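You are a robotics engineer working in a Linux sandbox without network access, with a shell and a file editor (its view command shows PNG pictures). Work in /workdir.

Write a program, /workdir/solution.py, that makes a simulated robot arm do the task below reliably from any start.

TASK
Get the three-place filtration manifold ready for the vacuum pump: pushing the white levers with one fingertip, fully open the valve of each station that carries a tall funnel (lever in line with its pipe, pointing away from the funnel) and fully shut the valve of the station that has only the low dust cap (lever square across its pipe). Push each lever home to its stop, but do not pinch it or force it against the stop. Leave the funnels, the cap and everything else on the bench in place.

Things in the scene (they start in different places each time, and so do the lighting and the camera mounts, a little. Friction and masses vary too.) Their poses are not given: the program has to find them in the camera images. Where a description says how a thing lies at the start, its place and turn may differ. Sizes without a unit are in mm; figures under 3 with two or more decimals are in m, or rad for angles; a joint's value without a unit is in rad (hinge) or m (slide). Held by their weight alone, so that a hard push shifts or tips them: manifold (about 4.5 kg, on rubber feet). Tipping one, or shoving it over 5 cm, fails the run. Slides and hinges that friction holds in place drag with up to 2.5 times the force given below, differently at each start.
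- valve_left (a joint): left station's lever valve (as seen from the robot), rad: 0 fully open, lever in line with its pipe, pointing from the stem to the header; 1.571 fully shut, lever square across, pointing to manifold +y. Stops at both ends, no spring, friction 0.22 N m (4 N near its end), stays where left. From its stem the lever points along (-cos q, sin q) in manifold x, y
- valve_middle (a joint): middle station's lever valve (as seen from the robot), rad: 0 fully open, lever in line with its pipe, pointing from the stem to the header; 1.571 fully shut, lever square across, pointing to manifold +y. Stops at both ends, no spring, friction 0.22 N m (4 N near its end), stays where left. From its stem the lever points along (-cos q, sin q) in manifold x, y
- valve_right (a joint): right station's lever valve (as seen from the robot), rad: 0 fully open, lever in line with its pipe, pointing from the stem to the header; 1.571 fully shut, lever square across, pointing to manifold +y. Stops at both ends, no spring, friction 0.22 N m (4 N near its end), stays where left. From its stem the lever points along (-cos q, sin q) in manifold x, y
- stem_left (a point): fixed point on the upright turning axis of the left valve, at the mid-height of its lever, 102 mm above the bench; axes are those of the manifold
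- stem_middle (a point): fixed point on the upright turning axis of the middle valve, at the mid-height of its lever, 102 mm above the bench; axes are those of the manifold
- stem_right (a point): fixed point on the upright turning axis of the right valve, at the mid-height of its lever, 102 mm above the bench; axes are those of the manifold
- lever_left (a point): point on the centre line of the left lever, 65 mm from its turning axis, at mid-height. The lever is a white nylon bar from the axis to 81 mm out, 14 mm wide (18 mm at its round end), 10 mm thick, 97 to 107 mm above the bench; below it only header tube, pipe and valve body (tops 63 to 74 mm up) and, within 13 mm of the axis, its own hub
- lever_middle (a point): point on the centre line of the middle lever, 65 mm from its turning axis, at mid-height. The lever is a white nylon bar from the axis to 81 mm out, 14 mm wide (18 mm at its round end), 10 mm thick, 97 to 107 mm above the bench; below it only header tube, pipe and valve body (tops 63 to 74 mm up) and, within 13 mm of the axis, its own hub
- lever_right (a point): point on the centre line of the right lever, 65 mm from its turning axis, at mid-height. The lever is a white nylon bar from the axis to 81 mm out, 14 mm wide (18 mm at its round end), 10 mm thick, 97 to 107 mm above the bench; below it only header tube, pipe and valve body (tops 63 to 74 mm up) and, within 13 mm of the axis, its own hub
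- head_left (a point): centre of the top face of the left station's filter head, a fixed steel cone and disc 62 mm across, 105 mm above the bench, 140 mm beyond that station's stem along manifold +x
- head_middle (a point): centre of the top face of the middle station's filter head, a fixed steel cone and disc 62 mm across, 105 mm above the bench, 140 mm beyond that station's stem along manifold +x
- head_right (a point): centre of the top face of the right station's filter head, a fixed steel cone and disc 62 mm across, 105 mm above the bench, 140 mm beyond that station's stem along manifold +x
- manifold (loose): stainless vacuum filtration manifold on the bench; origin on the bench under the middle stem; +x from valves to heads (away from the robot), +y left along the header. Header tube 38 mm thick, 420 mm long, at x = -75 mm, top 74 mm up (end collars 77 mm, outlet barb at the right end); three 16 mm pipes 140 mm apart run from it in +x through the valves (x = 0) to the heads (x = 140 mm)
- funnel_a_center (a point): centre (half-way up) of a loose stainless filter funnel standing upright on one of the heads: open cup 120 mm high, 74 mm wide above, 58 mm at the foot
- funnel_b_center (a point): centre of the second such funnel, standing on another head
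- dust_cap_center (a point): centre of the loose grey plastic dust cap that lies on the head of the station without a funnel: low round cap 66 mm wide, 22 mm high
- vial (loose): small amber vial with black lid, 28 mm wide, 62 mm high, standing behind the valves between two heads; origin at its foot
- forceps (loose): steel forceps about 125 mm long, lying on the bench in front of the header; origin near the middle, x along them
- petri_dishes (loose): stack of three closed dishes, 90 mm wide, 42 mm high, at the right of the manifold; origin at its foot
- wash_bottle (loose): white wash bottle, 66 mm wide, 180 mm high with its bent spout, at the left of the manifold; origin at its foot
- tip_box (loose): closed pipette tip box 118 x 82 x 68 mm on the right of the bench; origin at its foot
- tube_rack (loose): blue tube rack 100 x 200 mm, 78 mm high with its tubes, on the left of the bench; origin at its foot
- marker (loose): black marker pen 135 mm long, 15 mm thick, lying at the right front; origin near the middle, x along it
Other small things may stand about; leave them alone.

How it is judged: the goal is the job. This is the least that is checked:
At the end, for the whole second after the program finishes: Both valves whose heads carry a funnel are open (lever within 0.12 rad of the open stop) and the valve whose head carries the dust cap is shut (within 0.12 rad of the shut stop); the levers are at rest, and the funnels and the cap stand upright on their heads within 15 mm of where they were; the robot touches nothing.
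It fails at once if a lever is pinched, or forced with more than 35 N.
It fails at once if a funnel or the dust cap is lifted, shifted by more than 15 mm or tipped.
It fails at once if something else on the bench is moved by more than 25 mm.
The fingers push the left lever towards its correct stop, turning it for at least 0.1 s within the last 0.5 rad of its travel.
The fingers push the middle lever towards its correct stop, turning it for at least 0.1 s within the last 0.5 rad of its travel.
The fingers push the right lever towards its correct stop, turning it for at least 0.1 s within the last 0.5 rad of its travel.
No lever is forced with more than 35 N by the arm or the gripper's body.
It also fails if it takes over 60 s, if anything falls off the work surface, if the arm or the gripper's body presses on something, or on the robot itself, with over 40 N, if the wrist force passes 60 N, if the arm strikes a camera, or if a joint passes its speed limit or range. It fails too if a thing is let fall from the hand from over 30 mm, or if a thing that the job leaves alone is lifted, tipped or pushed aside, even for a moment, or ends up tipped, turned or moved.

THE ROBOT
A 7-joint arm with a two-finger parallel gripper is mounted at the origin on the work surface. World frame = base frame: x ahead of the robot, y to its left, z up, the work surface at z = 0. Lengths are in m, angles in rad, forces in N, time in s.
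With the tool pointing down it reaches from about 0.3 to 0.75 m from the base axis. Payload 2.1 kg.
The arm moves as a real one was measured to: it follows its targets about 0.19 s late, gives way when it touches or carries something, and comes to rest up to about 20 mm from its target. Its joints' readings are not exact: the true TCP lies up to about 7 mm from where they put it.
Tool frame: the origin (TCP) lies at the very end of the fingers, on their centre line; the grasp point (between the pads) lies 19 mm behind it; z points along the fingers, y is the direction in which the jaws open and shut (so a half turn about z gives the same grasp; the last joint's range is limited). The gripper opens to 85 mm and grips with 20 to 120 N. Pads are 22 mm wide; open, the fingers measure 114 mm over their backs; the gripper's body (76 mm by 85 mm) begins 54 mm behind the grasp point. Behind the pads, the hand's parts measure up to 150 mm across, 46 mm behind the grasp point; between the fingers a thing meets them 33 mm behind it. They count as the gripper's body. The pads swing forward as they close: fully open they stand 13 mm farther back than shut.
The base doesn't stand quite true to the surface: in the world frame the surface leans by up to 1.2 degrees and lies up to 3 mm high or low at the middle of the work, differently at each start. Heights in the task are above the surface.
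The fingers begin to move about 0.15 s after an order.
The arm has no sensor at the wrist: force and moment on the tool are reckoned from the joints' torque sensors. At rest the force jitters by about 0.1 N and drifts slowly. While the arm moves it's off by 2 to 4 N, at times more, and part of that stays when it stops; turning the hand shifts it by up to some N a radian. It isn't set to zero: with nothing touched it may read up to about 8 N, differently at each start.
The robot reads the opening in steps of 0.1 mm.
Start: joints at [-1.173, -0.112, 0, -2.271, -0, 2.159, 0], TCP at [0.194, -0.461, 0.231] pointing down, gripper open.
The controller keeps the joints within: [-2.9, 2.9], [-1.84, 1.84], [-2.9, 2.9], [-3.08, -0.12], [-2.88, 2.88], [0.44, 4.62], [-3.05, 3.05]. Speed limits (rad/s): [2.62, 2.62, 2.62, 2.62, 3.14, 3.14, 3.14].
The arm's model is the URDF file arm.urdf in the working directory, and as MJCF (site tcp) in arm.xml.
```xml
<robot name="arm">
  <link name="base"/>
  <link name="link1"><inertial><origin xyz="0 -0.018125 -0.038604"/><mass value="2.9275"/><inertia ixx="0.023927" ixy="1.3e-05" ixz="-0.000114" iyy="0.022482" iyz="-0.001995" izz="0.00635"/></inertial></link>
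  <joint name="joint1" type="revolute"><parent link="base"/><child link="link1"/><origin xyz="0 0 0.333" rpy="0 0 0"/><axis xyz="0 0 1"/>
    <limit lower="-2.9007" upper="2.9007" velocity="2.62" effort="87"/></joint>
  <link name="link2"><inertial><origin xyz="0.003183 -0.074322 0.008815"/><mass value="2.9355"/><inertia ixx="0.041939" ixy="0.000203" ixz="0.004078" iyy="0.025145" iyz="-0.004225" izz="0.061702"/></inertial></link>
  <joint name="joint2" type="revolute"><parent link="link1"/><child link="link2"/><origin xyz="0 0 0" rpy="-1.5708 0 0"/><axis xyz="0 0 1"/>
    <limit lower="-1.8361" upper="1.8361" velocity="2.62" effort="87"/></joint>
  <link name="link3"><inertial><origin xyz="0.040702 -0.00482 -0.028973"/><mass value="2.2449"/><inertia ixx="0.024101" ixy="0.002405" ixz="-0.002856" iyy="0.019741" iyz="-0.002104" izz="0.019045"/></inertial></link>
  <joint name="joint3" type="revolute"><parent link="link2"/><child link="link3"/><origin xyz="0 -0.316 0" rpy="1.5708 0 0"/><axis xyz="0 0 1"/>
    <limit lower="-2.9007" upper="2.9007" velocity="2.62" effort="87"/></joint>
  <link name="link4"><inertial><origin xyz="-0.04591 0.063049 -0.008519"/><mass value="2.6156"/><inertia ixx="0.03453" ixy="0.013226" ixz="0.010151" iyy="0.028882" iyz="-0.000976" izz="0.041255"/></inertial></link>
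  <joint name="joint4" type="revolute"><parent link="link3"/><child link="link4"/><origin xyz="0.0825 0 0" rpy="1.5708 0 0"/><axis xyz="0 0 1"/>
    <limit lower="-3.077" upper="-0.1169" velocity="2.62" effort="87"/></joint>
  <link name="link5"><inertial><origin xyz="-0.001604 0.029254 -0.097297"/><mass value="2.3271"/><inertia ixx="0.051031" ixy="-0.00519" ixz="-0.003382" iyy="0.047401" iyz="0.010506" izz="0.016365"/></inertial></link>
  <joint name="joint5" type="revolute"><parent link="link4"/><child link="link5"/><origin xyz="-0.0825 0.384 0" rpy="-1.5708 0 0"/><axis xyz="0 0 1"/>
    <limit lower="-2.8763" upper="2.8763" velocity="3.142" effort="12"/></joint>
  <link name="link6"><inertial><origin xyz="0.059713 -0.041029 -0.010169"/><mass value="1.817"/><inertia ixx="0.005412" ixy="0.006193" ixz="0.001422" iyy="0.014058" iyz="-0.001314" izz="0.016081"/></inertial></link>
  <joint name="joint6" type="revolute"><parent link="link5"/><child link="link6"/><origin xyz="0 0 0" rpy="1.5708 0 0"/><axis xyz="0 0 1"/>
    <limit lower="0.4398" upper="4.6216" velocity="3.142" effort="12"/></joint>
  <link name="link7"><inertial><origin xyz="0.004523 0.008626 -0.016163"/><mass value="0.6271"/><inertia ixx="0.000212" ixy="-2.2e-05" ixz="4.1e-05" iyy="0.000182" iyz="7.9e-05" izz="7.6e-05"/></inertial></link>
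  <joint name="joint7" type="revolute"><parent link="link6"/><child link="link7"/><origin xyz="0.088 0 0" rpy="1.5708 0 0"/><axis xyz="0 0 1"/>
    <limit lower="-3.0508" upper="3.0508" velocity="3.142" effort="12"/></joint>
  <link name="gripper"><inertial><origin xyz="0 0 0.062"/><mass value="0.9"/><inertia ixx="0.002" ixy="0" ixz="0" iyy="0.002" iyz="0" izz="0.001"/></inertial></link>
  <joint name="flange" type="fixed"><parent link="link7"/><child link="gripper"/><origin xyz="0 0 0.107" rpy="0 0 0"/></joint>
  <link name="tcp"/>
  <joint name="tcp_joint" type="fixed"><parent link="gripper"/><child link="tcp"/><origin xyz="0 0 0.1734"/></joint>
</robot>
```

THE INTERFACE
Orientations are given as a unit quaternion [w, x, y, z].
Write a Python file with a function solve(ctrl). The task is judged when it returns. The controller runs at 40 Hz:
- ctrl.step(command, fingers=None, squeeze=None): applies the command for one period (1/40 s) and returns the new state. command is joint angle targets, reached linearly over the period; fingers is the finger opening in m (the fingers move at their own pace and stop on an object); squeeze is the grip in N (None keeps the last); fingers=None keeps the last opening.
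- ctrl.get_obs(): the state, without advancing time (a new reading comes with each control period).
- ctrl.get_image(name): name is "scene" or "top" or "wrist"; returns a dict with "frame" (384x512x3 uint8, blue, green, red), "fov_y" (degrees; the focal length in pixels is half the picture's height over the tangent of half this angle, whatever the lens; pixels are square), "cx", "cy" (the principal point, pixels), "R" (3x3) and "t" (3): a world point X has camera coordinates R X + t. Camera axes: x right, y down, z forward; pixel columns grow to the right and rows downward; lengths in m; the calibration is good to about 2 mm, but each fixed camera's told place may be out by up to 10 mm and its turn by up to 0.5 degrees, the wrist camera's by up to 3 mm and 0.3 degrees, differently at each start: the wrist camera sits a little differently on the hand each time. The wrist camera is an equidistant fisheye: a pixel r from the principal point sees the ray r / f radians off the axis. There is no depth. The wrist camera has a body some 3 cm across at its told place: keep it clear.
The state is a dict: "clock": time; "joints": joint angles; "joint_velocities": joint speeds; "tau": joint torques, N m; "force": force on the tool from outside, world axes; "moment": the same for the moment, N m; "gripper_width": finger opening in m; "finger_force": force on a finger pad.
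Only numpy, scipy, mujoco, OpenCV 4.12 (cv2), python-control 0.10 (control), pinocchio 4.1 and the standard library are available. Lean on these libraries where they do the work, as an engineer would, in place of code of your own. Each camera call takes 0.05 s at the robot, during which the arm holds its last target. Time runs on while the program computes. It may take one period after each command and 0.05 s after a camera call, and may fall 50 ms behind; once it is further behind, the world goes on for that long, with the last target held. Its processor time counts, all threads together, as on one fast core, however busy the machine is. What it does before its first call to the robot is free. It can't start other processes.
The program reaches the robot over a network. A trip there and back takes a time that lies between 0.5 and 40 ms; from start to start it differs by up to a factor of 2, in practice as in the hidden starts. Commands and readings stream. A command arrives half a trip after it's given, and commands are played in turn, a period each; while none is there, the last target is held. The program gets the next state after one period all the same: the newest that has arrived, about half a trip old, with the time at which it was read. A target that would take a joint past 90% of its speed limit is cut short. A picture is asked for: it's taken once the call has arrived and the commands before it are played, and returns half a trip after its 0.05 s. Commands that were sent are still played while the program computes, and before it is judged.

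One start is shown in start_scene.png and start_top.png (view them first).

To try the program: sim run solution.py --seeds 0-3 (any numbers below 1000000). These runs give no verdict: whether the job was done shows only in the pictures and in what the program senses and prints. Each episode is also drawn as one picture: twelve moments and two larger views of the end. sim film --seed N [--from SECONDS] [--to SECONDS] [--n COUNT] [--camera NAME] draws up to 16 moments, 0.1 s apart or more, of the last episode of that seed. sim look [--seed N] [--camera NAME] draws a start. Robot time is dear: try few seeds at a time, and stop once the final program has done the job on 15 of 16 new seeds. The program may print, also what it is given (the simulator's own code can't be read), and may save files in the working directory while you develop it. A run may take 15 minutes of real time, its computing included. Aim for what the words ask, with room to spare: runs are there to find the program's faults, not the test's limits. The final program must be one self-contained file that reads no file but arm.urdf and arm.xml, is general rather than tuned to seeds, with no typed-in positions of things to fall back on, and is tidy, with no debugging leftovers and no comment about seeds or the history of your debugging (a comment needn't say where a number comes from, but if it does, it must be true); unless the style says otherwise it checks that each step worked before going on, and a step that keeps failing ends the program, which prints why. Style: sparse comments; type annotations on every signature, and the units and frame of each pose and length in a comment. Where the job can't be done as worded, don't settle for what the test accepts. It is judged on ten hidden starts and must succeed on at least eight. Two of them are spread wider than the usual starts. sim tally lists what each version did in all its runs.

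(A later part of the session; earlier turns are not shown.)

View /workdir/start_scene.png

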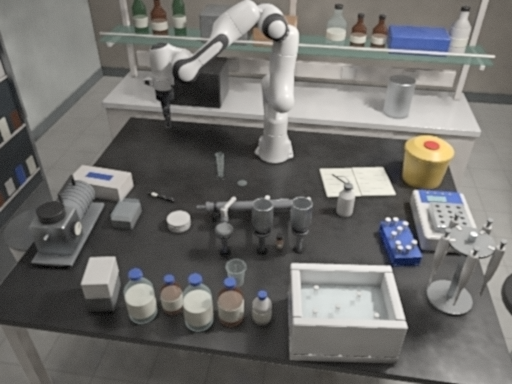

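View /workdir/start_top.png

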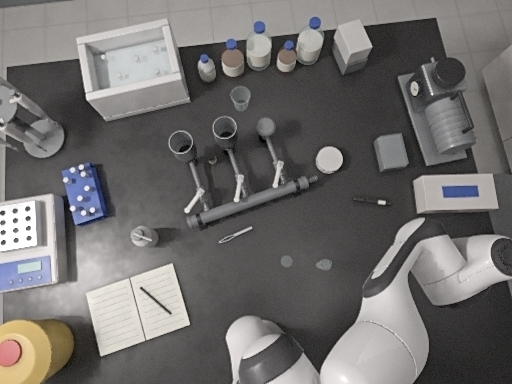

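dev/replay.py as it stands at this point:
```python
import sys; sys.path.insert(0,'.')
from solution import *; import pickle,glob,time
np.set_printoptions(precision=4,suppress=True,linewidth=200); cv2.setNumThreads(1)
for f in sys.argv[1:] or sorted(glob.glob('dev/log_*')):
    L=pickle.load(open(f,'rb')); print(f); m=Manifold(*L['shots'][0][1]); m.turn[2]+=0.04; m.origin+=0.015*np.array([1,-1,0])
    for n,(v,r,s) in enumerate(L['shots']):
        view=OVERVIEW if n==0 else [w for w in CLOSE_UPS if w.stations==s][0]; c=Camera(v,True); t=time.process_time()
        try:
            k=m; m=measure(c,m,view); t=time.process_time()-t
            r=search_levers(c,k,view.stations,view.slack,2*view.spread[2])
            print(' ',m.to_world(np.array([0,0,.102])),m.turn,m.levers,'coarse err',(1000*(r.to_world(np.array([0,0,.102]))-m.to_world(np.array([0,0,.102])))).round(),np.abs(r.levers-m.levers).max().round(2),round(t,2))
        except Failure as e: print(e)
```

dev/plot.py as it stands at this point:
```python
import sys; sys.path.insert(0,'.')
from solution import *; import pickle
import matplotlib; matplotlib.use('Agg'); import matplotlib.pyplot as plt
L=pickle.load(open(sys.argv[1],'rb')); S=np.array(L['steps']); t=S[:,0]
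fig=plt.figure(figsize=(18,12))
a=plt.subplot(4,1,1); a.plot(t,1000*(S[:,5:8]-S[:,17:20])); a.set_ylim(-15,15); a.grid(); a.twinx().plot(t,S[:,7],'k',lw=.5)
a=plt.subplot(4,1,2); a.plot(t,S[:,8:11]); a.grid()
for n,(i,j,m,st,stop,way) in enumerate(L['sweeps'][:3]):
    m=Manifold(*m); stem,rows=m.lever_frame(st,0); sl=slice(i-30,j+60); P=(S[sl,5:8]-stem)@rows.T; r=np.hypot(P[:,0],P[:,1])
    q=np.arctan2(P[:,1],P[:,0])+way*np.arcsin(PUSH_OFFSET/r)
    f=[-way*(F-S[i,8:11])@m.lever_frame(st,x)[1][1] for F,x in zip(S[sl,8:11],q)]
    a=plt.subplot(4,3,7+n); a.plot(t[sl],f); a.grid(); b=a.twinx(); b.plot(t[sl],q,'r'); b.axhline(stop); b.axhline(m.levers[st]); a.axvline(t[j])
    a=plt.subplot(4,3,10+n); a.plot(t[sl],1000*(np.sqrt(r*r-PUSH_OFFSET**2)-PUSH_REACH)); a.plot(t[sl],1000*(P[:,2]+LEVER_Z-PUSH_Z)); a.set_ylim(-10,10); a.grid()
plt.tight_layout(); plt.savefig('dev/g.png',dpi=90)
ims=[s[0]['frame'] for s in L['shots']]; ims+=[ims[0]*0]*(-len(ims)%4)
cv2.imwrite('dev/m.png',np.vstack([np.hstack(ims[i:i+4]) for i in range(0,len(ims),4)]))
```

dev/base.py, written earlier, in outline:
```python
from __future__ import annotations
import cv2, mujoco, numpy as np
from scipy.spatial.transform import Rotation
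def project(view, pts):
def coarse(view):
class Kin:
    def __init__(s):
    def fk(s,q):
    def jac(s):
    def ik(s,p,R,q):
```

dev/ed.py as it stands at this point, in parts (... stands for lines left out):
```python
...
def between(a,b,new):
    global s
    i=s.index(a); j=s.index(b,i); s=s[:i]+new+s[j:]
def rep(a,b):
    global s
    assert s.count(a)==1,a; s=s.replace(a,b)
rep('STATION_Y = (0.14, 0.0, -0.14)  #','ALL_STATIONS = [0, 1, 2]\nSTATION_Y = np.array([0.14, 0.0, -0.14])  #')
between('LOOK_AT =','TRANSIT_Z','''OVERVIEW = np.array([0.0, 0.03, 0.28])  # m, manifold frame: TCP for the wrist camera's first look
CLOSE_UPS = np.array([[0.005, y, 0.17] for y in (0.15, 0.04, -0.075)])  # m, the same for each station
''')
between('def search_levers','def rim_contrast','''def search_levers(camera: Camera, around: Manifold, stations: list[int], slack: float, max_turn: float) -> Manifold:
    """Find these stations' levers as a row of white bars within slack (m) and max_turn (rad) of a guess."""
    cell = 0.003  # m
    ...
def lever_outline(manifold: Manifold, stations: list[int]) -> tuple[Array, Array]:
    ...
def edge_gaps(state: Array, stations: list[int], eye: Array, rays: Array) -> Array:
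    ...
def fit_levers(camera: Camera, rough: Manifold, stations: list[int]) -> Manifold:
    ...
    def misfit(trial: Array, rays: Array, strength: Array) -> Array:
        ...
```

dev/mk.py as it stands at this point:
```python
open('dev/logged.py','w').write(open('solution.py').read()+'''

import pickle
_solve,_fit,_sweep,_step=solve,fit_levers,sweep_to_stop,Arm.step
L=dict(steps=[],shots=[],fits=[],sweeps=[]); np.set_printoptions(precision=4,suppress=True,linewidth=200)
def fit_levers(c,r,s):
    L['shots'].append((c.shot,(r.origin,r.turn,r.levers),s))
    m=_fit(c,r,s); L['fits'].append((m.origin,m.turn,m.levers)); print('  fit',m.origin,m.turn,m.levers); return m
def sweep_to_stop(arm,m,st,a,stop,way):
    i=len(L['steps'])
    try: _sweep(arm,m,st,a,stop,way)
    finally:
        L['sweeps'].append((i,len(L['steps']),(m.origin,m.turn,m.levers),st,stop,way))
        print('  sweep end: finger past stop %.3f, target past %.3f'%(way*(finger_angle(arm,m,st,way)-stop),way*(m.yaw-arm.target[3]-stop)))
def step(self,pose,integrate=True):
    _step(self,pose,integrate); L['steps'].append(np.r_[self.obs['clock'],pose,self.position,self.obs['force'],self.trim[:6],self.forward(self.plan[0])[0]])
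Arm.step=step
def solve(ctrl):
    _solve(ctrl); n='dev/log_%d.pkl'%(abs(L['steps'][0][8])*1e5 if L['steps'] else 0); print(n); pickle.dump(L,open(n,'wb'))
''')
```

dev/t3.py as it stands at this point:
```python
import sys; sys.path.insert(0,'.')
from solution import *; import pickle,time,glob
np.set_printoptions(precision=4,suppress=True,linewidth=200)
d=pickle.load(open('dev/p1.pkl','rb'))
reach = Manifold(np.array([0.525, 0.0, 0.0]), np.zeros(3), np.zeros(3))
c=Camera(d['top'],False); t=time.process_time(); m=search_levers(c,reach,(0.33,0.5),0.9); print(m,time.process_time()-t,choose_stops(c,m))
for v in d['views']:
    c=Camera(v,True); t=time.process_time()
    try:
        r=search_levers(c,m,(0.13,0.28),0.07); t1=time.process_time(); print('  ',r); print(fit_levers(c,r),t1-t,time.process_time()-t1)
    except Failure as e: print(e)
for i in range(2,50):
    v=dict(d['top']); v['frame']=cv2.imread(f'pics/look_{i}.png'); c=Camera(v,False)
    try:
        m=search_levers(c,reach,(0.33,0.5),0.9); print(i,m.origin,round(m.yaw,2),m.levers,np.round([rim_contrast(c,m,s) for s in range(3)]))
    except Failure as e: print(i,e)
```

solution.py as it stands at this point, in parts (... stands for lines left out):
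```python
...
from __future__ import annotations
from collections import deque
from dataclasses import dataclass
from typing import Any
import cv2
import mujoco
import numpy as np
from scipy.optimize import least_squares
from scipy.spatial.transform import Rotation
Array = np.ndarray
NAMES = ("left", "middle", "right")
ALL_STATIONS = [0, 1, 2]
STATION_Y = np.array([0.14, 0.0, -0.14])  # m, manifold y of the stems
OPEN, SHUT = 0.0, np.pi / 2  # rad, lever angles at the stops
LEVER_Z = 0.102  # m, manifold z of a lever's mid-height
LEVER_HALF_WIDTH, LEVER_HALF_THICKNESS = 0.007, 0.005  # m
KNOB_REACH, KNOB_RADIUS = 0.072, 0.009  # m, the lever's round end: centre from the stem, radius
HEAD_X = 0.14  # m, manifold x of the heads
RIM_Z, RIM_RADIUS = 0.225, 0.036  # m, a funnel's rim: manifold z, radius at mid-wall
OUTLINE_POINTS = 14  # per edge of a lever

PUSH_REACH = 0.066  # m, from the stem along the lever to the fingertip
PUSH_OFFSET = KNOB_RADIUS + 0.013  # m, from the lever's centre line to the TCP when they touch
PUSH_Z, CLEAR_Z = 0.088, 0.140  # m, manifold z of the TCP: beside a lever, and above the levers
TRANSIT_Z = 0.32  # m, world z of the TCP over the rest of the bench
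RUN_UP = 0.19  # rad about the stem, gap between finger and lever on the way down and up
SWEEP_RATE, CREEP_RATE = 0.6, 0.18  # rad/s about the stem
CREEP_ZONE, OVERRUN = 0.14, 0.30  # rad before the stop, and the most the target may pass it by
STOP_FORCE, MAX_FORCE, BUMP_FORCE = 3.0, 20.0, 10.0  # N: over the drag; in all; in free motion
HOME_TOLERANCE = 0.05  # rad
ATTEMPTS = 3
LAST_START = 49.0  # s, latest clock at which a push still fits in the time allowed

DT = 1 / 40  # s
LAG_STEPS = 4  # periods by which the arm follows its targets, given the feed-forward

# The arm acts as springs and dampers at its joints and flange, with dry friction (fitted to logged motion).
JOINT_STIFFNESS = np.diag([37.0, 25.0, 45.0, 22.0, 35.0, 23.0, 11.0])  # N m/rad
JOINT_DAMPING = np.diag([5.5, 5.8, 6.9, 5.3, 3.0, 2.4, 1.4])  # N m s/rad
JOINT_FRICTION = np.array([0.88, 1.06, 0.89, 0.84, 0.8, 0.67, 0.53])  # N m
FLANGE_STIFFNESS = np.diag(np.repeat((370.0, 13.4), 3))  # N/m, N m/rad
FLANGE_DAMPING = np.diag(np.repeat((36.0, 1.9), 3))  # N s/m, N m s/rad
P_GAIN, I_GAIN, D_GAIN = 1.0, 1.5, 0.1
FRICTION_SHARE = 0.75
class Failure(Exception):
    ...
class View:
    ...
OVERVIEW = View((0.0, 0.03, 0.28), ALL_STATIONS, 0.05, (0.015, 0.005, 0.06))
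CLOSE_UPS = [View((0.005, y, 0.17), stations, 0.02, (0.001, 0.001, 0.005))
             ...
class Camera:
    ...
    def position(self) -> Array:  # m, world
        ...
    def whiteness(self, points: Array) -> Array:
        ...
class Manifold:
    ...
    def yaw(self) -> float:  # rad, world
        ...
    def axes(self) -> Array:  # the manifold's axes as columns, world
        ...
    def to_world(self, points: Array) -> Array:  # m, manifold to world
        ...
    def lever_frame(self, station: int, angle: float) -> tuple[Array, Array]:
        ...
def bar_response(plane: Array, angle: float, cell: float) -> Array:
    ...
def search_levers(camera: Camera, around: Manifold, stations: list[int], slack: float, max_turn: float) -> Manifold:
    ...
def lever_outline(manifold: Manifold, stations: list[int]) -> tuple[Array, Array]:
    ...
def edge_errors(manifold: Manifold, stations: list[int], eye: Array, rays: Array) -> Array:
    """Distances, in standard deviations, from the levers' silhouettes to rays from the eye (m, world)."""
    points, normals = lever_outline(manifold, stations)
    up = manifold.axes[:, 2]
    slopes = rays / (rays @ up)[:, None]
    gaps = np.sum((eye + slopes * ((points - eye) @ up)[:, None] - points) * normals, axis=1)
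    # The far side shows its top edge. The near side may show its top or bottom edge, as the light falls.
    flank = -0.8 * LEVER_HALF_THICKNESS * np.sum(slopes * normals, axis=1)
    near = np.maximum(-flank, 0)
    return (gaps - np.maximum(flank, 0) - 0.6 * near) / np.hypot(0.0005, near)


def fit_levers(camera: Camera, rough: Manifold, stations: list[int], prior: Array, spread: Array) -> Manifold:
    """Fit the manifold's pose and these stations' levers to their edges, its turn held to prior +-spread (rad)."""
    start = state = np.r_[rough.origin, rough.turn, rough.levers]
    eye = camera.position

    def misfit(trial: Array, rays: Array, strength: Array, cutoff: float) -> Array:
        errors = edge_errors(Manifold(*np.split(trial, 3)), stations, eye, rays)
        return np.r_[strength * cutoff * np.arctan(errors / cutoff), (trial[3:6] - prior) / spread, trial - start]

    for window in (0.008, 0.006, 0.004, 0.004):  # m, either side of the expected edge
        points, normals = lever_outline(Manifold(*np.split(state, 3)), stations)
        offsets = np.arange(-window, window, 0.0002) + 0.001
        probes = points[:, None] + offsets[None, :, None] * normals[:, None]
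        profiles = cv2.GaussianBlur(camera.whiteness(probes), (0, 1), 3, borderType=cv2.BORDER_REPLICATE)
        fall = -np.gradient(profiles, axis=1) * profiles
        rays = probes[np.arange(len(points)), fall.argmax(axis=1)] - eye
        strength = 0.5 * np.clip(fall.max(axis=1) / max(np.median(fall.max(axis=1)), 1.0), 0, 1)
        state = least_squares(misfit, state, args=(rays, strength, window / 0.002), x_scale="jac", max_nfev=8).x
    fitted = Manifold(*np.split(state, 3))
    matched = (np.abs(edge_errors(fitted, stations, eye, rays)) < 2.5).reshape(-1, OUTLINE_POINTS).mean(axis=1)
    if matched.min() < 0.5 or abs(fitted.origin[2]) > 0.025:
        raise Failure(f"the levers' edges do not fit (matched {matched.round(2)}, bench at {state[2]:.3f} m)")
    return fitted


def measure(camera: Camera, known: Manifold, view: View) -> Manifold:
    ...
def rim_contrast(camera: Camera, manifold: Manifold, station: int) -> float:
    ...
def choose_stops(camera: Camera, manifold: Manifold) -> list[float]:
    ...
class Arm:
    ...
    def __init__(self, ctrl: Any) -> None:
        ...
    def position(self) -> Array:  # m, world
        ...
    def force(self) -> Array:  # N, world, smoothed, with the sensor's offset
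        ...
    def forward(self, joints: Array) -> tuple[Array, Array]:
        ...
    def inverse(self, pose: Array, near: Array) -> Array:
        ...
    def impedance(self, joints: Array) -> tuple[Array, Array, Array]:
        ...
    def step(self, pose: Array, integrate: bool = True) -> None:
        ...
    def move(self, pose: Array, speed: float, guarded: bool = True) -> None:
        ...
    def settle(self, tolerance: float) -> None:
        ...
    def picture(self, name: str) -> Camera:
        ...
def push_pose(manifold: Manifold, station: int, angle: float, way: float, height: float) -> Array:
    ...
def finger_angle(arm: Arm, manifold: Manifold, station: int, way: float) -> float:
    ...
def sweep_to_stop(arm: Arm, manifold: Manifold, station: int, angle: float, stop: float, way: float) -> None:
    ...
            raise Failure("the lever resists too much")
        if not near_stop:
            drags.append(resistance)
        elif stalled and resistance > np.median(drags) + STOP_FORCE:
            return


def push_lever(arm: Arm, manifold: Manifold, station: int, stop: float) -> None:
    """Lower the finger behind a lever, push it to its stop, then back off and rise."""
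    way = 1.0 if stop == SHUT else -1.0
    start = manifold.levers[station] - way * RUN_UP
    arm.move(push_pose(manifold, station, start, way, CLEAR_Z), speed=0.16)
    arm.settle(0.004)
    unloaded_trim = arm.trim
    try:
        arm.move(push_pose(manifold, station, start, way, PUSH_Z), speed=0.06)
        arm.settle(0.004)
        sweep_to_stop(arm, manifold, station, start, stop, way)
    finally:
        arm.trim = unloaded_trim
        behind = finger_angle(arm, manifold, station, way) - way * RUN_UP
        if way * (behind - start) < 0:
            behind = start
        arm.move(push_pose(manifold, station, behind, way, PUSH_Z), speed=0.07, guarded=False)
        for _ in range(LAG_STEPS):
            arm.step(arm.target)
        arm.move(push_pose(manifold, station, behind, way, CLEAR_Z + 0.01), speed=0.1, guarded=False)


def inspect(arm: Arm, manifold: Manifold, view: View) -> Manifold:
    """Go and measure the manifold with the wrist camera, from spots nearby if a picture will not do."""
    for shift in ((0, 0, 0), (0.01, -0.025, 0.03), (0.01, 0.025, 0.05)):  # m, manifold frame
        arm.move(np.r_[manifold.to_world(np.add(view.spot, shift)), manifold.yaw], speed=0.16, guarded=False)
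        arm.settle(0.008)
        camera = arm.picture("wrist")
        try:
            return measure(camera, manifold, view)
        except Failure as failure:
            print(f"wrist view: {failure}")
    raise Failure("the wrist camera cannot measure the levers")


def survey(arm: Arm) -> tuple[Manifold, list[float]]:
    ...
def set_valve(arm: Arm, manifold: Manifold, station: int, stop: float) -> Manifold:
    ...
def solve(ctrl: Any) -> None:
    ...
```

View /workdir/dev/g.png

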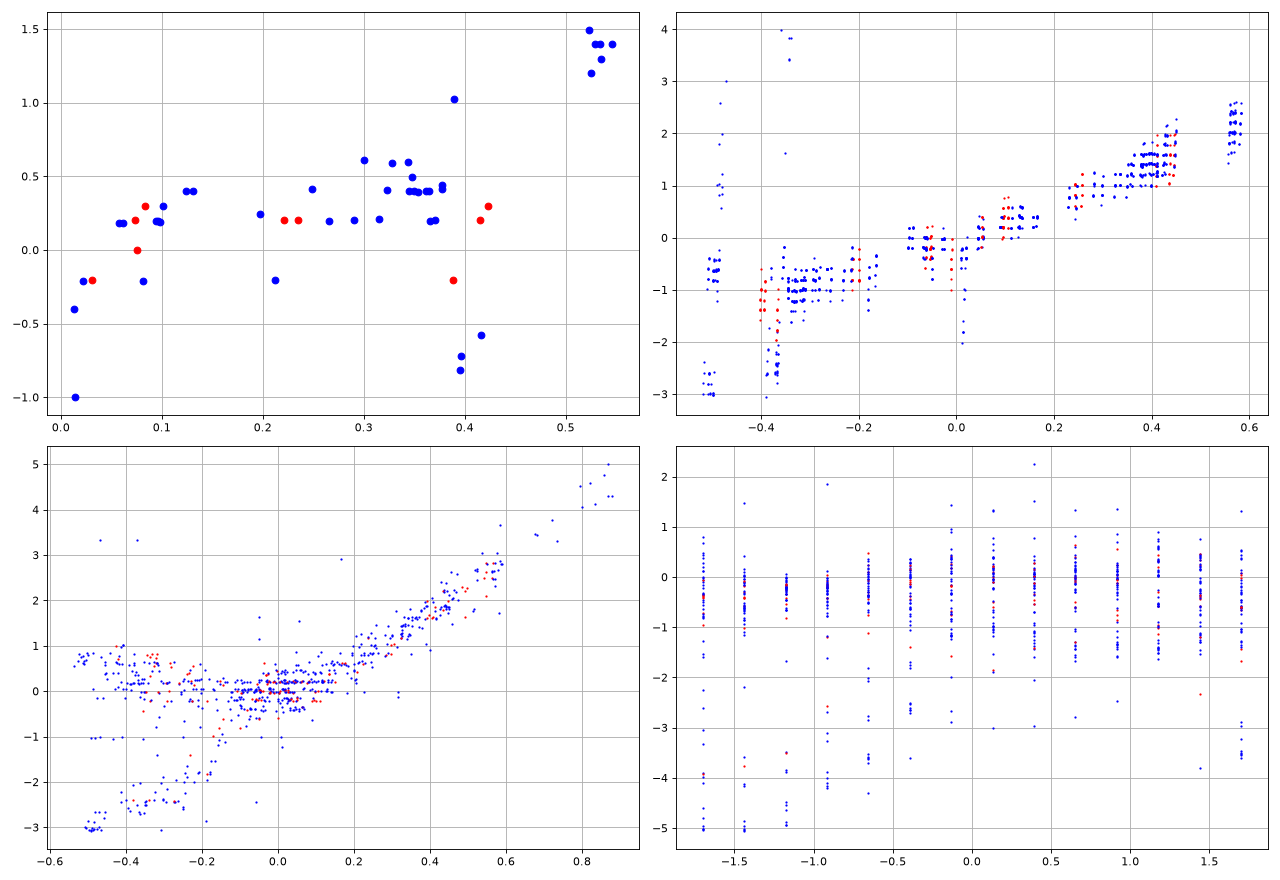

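```bash
cd /workdir; cat > dev/ed5.py <<'E'
exec(open('dev/ed.py').read().split("rep('STATION_Y")[0])
between('    # The far side shows','\n\ndef fit_levers','''    slant = LEVER_HALF_THICKNESS * np.sum(slopes * normals, axis=1)  # positive on the side facing the eye
    bulge = np.abs(slant) * np.tile(np.repeat(EDGE_SQUARENESS, OUTLINE_POINTS), len(stations))
    return (gaps - bulge) / np.hypot(0.0005, 0.8 * np.maximum(slant, 0))  # a shaded flank hides its edge
''')
rep('OUTLINE_POINTS = 14  # per edge of a lever\n','OUTLINE_POINTS = 14  # per edge of a lever\nEDGE_SQUARENESS = (0.55, 0.2, 0.2)  # knob and sides: widening when seen aslant, as a share of a square edge\'s\n')
open('solution.py','w').write(s)
E
python dev/ed5.py; export OMP_NUM_THREADS=1 OPENBLAS_NUM_THREADS=1; python dev/replay.py
```

```text
dev/log_234756.pkl
  [ 0.5238 -0.124   0.1004] [-0.0144 -0.     -0.5067] [0.8249 0.6003 0.7091] coarse err [ 0. -2.  2.] 0.06 0.6
  [ 0.5244 -0.1179  0.1033] [-0.0144 -0.     -0.5046] [0.8221 0.5982 0.7091] coarse err [ 1. -4. -3.] 0.02 0.42
  [ 0.5245 -0.1178  0.1034] [-0.0145 -0.     -0.5037] [0.823  0.5957 0.7091] coarse err [ 3. -2. -0.] 0.01 0.42
  [ 0.5248 -0.1182  0.1032] [-0.0145 -0.     -0.5036] [0.0025 0.5899 0.7091] coarse err [0. 0. 0.] 0.03 0.42
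  [ 0.5257 -0.1181  0.1013] [-0.0145 -0.     -0.5022] [-0.0061  0.5898  0.7128] coarse err [-0. -0.  2.] 0.05 0.41
  [ 0.5257 -0.1186  0.1012] [-0.0145 -0.     -0.5023] [-0.0061  0.      0.7108] coarse err [0. 0. 0.] 0.05 0.44
  [ 0.5264 -0.1187  0.0983] [-0.0145 -0.0001 -0.5021] [-0.0061 -0.0014  0.708 ] coarse err [-3.  1.  3.] 0.1 0.43
dev/log_242797.pkl
  [ 0.5239 -0.1237  0.1004] [-0.0143 -0.0001 -0.5064] [0.8227 0.5986 0.7072] coarse err [ 0. -2.  2.] 0.06 0.57
  [ 0.5245 -0.1177  0.1032] [-0.0143 -0.0001 -0.505 ] [0.8186 0.5954 0.7072] coarse err [ 1. -4. -3.] 0.01 0.4
  [ 0.5246 -0.118   0.1033] [-0.0143 -0.0001 -0.5045] [0.0038 0.5922 0.7072] coarse err [ 0. -0. -0.] 0.03 0.41
  [ 0.5256 -0.1185  0.1014] [-0.0144 -0.0001 -0.5027] [-0.0059  0.5905  0.714 ] coarse err [-1.  0.  2.] 0.03 0.45
  [ 0.5256 -0.1183  0.1013] [-0.0144 -0.0001 -0.5018] [-0.0046  0.0029  0.7128] coarse err [-2.  1.  0.] 0.03 0.43
  [ 0.5265 -0.1188  0.0978] [-0.0144 -0.0001 -0.5016] [-0.0046  0.0037  0.7068] coarse err [-3.  2.  4.] 0.1 0.44
  [ 0.5265 -0.1185  0.098 ] [-0.0144 -0.0001 -0.5016] [-0.0046 -0.0016  1.5755] coarse err [-2.  1. -0.] 0.03 0.47
  [ 0.5265 -0.1184  0.0981] [-0.0144 -0.0001 -0.5021] [-0.0046 -0.0044  1.5742] coarse err [-2.  1. -0.] 0.03 0.44
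  [ 0.5267 -0.1184  0.098 ] [-0.0144 -0.0001 -0.5026] [-0.0046 -0.0028  1.572 ] coarse err [-2.  1.  0.] 0.03 0.42
dev/log_45577.pkl
  [ 0.5092 -0.0672  0.0972] [-0.0092  0.      0.1509] [0.5063 0.5667 1.0265] coarse err [ 2. -3.  5.] 0.02 0.52
  [ 0.5093 -0.0618  0.0994] [-0.0092  0.0001  0.1542] [0.4992 0.5561 1.0265] coarse err [ 3. -2. -2.] 0.03 0.41
  [ 0.5098 -0.0619  0.0997] [-0.0092  0.0001  0.1561] [0.0077 0.5514 1.0265] coarse err [ 0.  0. -0.] 0.03 0.42
  [ 0.5101 -0.0614  0.0977] [-0.0092  0.0001  0.1558] [0.0092 0.5604 1.0271] coarse err [ 0. -0.  2.] 0.04 0.44
  [ 0.5096 -0.061   0.0979] [-0.0092  0.0001  0.1561] [0.0028 1.5764 1.0332] coarse err [ 1. -0. -0.] 0.04 0.43
  [ 0.5104 -0.0607  0.0959] [-0.0092  0.0001  0.1585] [0.0028 1.5736 1.032 ] coarse err [-0. -0.  2.] 0.05 0.46
  [ 0.5102 -0.0607  0.0962] [-0.0092  0.0001  0.1608] [ 0.0028  1.5774 -0.0051] coarse err [ 1.  0. -0.] 0.04 0.41
```

```bash
cd /workdir; cat > dev/ed6.py <<'E'
exec(open('dev/ed.py').read().split("rep('STATION_Y")[0])
between('def push_lever','def inspect','''def back_off(arm: Arm, manifold: Manifold, station: int, start: float, way: float) -> None:
    """Draw the finger back from the lever, but not beyond the angle (rad) at which it came down."""
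    travel = way * (finger_angle(arm, manifold, station, way) - start)
    behind = start + way * max(travel - RUN_UP, 0.0)
    arm.move(push_pose(manifold, station, behind, way, PUSH_Z), speed=0.05, guarded=False)
    for _ in range(LAG_STEPS):
        arm.step(arm.target)


def push_lever(arm: Arm, manifold: Manifold, station: int, stop: float) -> None:
    """Lower the finger behind a lever, push it to its stop, then back off and rise."""
    way = 1.0 if stop == SHUT else -1.0
    start = manifold.levers[station] - way * RUN_UP
    above = push_pose(manifold, station, start, way, CLEAR_Z)
    try:
        arm.move(above, speed=0.16)
        arm.settle(0.004)
        arm.move(push_pose(manifold, station, start, way, PUSH_Z), speed=0.06)
        arm.settle(0.004)
        unloaded_trim = arm.trim
        try:
            sweep_to_stop(arm, manifold, station, start, stop, way)
        finally:
            arm.trim = unloaded_trim
            back_off(arm, manifold, station, start, way)
    finally:
        arm.move(np.r_[arm.target[:2], max(above[2], arm.target[2]), arm.target[3]], speed=0.1, guarded=False)


''')
rep('LAST_START = 49.0','LAST_START = 47.0')
open('solution.py','w').write(s)
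E
python dev/ed6.py; sed -i 's/def fit_levers(c,r,s):/def fit_levers(c,r,s,*a):/; s/m=_fit(c,r,s);/m=_fit(c,r,s,*a);/' dev/mk.py; python dev/mk.py; sim run dev/logged.py --seeds 19-22
```

```text
seed 19: ran (36.49 s, 4.35 s of it while the program computed)
  peaks (forces smoothed over 0.04 s; joint_speed as a share of its limit): {'wrist_N': 11.46, 'joint_speed': 0.63}
  printed:
      fit [ 0.5412 -0.0247 -0.002 ] [-0.0084 -0.     -0.78  ] [0.7309 0.9315 1.1872]
      fit [ 0.5412 -0.0186 -0.0006] [-0.0084  0.     -0.7788] [0.7261 0.9297 1.1872]
      sweep end: finger past stop -0.006, target past 0.091
      fit [ 0.5414 -0.0186 -0.0008] [-0.0084  0.     -0.7787] [0.002  0.9225 1.1872]
    left valve: 0.002 rad from open
      fit [ 0.5419 -0.02   -0.0005] [-0.0084  0.     -0.777 ] [-0.0136  0.9235  1.1957]
      sweep end: finger past stop -0.016, target past 0.074
      fit [ 0.5424 -0.0196 -0.002 ] [-0.0084  0.     -0.7766] [-0.0088  1.569   1.1897]
    middle valve: 0.002 rad from shut
      fit [ 0.5423 -0.0203 -0.0032] [-0.0084  0.     -0.7745] [-0.0088  1.5733  1.1955]
      sweep end: finger past stop -0.020, target past 0.058
      fit [ 0.5441 -0.0199 -0.0049] [-0.0084  0.     -0.7724] [-0.0088  1.5712 -0.0086]
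    right valve: 0.009 rad from open
    all three valves are set
    dev/log_181092.pkl
seed 20: ran (35.25 s, 4.53 s of it while the program computed)
  peaks (forces smoothed over 0.04 s; joint_speed as a share of its limit): {'wrist_N': 11.49, 'joint_speed': 0.62}
  printed:
      fit [ 0.5049  0.0029 -0.0019] [-0.0229  0.     -0.3212] [0.2866 0.6263 0.3917]
      fit [ 0.504   0.0094 -0.0003] [-0.0229  0.     -0.3196] [0.2971 0.6247 0.3917]
      sweep end: finger past stop -0.016, target past 0.066
      fit [ 0.5036  0.0096 -0.0001] [-0.0229  0.     -0.3173] [1.5726 0.6326 0.3917]
    left valve: 0.002 rad from shut
      fit [ 0.5046  0.0083 -0.0008] [-0.0231  0.     -0.3123] [1.5618 0.6342 0.3991]
      sweep end: finger past stop -0.017, target past 0.055
      fit [ 0.5047  0.0086 -0.0011] [-0.0234  0.     -0.3094] [1.573  0.025  0.3922]
    middle valve: 0.025 rad from open
      fit [ 0.5058  0.009  -0.0048] [-0.0234  0.     -0.3096] [ 1.573  -0.004   0.3814]
      sweep end: finger past stop -0.013, target past 0.073
      fit [ 0.5057  0.0091 -0.0042] [-0.0233  0.     -0.3106] [ 1.573  -0.0059  0.0023]
    right valve: 0.002 rad from open
    all three valves are set
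    dev/log_228631.pkl
seed 21: ran (37.68 s, 4.38 s of it while the program computed)
  peaks (forces smoothed over 0.04 s; joint_speed as a share of its limit): {'wrist_N': 13.08, 'joint_speed': 0.6}
  printed:
      fit [ 0.5438  0.0912 -0.0039] [-0.0205  0.0005 -0.0539] [0.4866 1.2297 0.6306]
      fit [ 0.5421  0.0956 -0.0005] [-0.0205  0.0005 -0.0533] [0.4827 1.2331 0.6306]
      sweep end: finger past stop 0.013, target past 0.113
      fit [ 0.5416  0.0956 -0.0003] [-0.0205  0.0005 -0.0506] [1.5661 1.2424 0.6306]
    left valve: 0.005 rad from shut
      fit [ 0.5428  0.0958 -0.0033] [-0.0206  0.0006 -0.0461] [1.5751 1.24   0.6409]
      sweep end: finger past stop -0.013, target past 0.090
      fit [ 0.5433  0.0959 -0.0035] [-0.0207  0.0006 -0.0435] [1.5744 0.028  0.6321]
    middle valve: 0.028 rad from open
      fit [ 0.5445  0.0968 -0.0065] [-0.0207  0.0006 -0.0451] [1.5744 0.0179 0.625 ]
      sweep end: finger past stop -0.011, target past 0.067
      fit [ 0.5446  0.0969 -0.0066] [-0.0208  0.0006 -0.0462] [ 1.5744  0.0194 -0.0101]
    right valve: 0.010 rad from open
    all three valves are set
    dev/log_263095.pkl
seed 22: ran (37.98 s, 4.67 s of it while the program computed)
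  peaks (forces smoothed over 0.04 s; joint_speed as a share of its limit): {'wrist_N': 12.79, 'joint_speed': 0.66}
  printed:
      fit [ 0.4825 -0.1258 -0.0064] [-0.0172  0.0003 -0.2354] [0.6689 1.1958 0.6811]
      fit [ 0.4838 -0.1204 -0.0044] [-0.0172  0.0003 -0.2339] [0.6642 1.1951 0.6811]
      sweep end: finger past stop -0.010, target past 0.064
      fit [ 0.4844 -0.1201 -0.0061] [-0.0172  0.0003 -0.2333] [0.0073 1.1854 0.6811]
    left valve: 0.007 rad from open
      fit [ 0.4843 -0.12   -0.0053] [-0.0173  0.0003 -0.2352] [-0.0029  1.1861  0.6825]
      sweep end: finger past stop -0.002, target past 0.088
      fit [ 0.4849 -0.1202 -0.0056] [-0.0174  0.0003 -0.2343] [0.0044 0.0064 0.6733]
    middle valve: 0.006 rad from open
    wrist view: the levers' edges do not fit (matched [1.   0.93 1.   1.   0.43 1.  ], bench at -0.007 m)
      fit [ 0.4852 -0.1204 -0.0096] [-0.0174  0.0003 -0.2349] [0.0044 0.0169 0.6764]
      sweep end: finger past stop 0.021, target past 0.099
      fit [ 0.486  -0.1192 -0.009 ] [-0.0174  0.0003 -0.2339] [0.0044 0.0129 1.579 ]
    right valve: 0.008 rad from shut
    all three valves are set
    dev/log_101878.pkl
seed 19 drawn, picture: /workdir/pics/film_9_19.png
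seed 20 drawn, picture: /workdir/pics/film_9_20.png
seed 21 drawn, picture: /workdir/pics/film_9_21.png
seed 22 drawn, picture: /workdir/pics/film_9_22.png
4 run
```

View /workdir/pics/film_9_21.png

```bash
cd /workdir; python dev/plot.py dev/log_101878.pkl; sim film --seed 21 --from 11 --to 15 --n 6 --camera wrist;  sim film --seed 22 --from 10 --to 15 --n 6 --camera scene
```

View /workdir/dev/m.png

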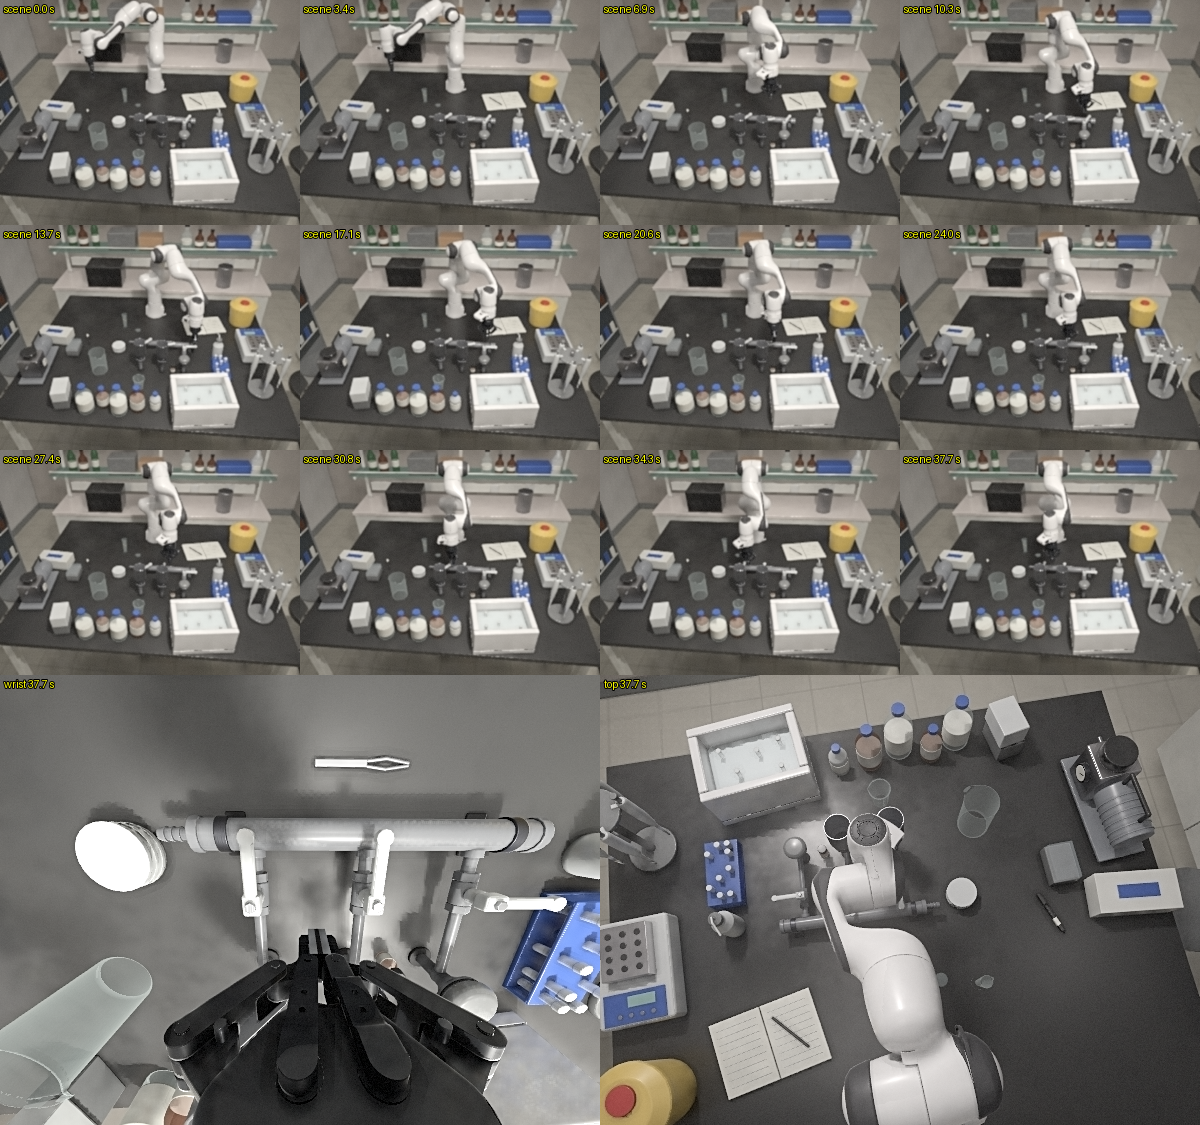

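```text
picture: /workdir/pics/part_0_21.png
picture: /workdir/pics/part_1_22.png
```

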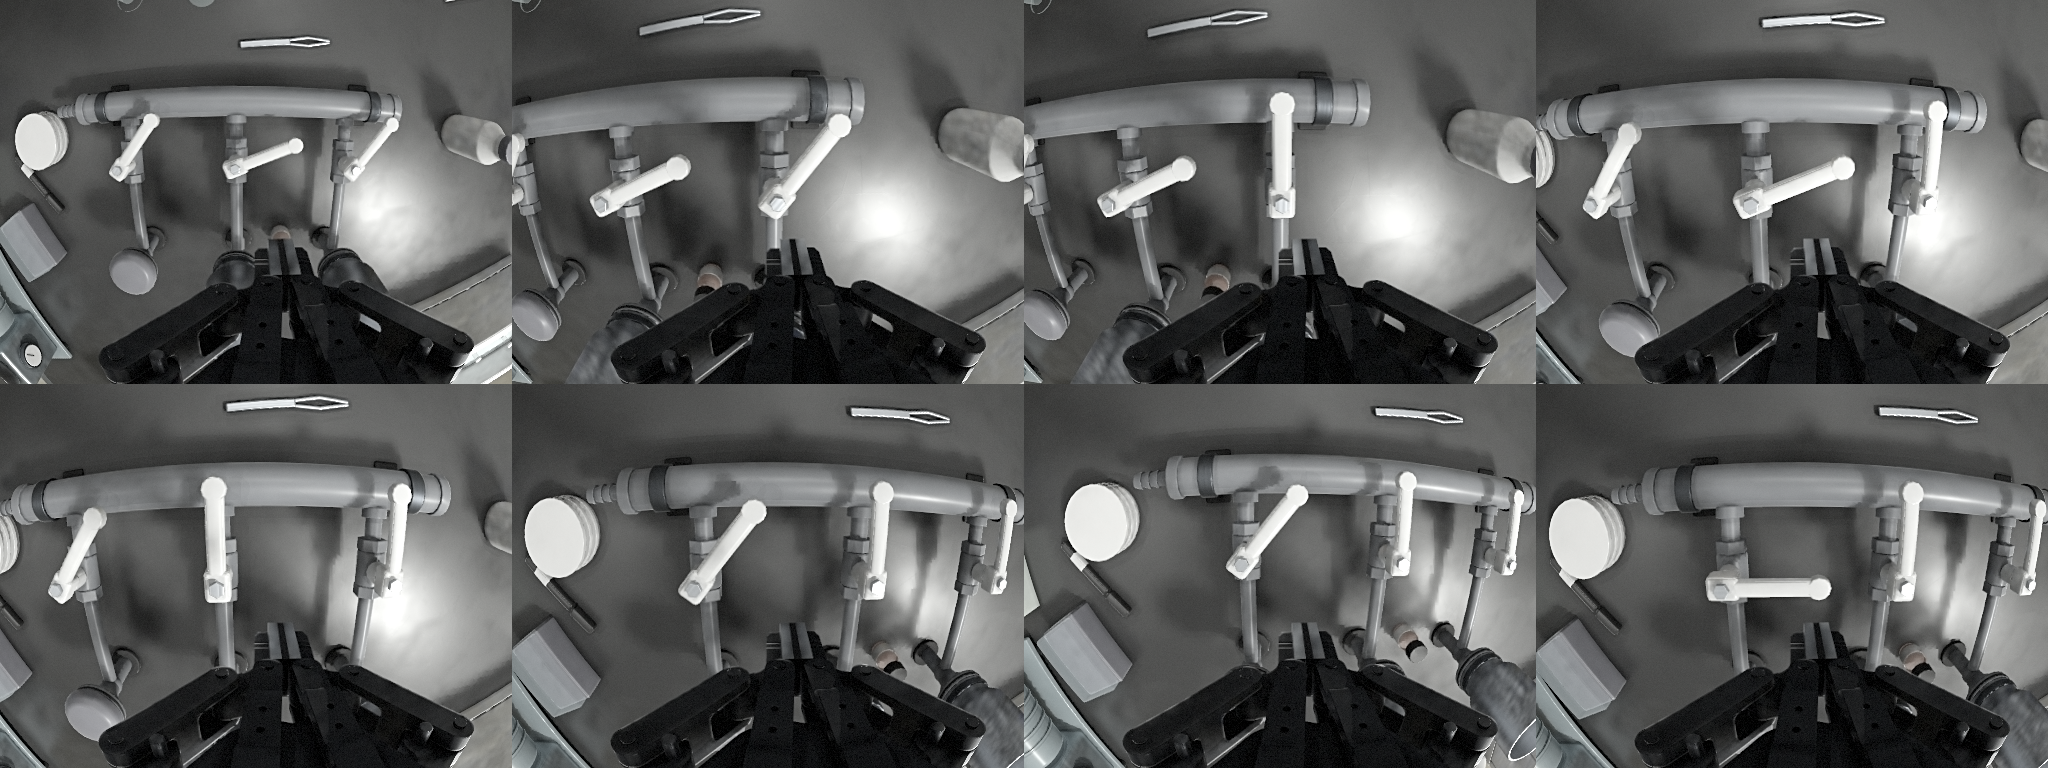

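```bash
cd /workdir; cat > dev/ed7.py <<'E'
exec(open('dev/ed.py').read().split("rep('STATION_Y")[0])
between('    matched = (np.abs(edge_errors','    return fitted','''    matched = np.abs(edge_errors(fitted, stations, eye, rays)).reshape(len(stations), 3, -1) < 2.5
    knob, whole = matched[:, 0].mean(axis=1).min(), matched.mean(axis=(1, 2)).min()
    if knob < 0.55 or whole < 0.7 or abs(fitted.origin[2]) > 0.025:
        raise Failure(f"the levers' edges do not fit (knob {knob:.0%}, all {whole:.0%}, bench at {state[2]:.3f} m)")
''')
rep('((0, 0, 0), (0.01, -0.025, 0.03), (0.01, 0.025, 0.05)):  # m, manifold frame','((0, 0, 0), (0, -0.04, 0.04), (0.02, 0.04, 0.07), (0.04, 0, 0.1)):  # m, manifold: moves the glare')
open('solution.py','w').write(s)
E
python dev/ed7.py
cat > dev/glare.py <<'E'
import sys; sys.path.insert(0,'.'); sys.path.insert(0,'dev')
from solution import *; import pickle,glob; from base import project
cv2.setNumThreads(1); np.set_printoptions(precision=3,suppress=True,linewidth=200)
def one(f):
    L=pickle.load(open(f,'rb')); m=Manifold(*L['shots'][0][1]); out=[]; rng=np.random.default_rng(1)
    for n,(v,r,s) in enumerate(L['shots'][:7]):
        view=OVERVIEW if n==0 else [w for w in CLOSE_UPS if w.stations==s][0]; k=m
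        try: m=measure(Camera(v,True),k,view)
        except Failure as e: print('clean',f,n,e); continue
        v['fisheye']=True; P=project(v,lever_outline(m,s)[0]); Y,X=np.mgrid[:384,:512]
        for _ in range(6):
            c=P[rng.integers(len(P))]+rng.normal(0,8,2); g=70+200/(1+((X-c[0])**2+(Y-c[1])**2)/45**2)
            w=dict(v); w['frame']=np.maximum(v['frame'],np.clip(g+rng.normal(0,1.5,g.shape),0,253)[...,None].astype(np.uint8))
            try:
                x=measure(Camera(w,True),k,view); d=1000*(x.to_world(np.array([0,0,.1]))-m.to_world(np.array([0,0,.1])))
                out.append((np.linalg.norm(d[:2]),abs(d[2]),np.abs(x.levers-m.levers)[s].max()))
            except Failure: out.append((np.nan,)*3)
    return out
from multiprocessing import Pool
A=np.vstack(Pool(4).map(one,sorted(glob.glob('dev/log_*')))); print(len(A),'rejected',np.isnan(A[:,0]).mean()); print(np.nanpercentile(A,[50,90,98,100],axis=0))
E
cat > dev/t6.py <<'E'
import sys; sys.path.insert(0,'.')
from solution import *; import solution as S,pickle
cv2.setNumThreads(1); d=pickle.load(open('dev/p1.pkl','rb'))
class A:
    def __init__(s,i): s.i=i
    def picture(s,n): v=dict(d['top']); v['frame']=cv2.imread(f'pics/look_{s.i}.png'); return Camera(v,False)
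def one(i):
    a=A(i); m,st=survey(a); c=a.picture(0); return np.sort([rim_contrast(c,m,k) for k in range(3)])
from multiprocessing import Pool
R=np.array(Pool(4).map(one,range(2,90))); print(R.min(0),R.max(0))
E
export OMP_NUM_THREADS=1 OPENBLAS_NUM_THREADS=1; python dev/glare.py; python dev/t6.py; python dev/plot.py dev/log_263095.pkl
python -c "
import pickle;d=pickle.load(open('dev/p1.pkl','rb'));print([round(o['finger_force'],1) for _,o in d['log'][::60]])"
```

View /workdir/dev/g.png

View /workdir/pics/part_0_21.png

```text
294 rejected 0.47959183673469385
[[0.225 0.515 0.007]
 [0.952 2.529 0.026]
 [1.608 5.544 0.054]
 [2.164 7.82  0.084]]
[ 1.11694336 38.5859375  45.08276367] [  3.15625    107.37670898 134.13330078]
[0.0, 0.0, 0.0, 0.0, 0.0, 0.0, 0.0, 0.0, 0.0, 0.0, 0.0, 0.0, 0.0, 0.0, 0.0, 0.0, 0.0, 0.0, 0.0, 0.0]
```

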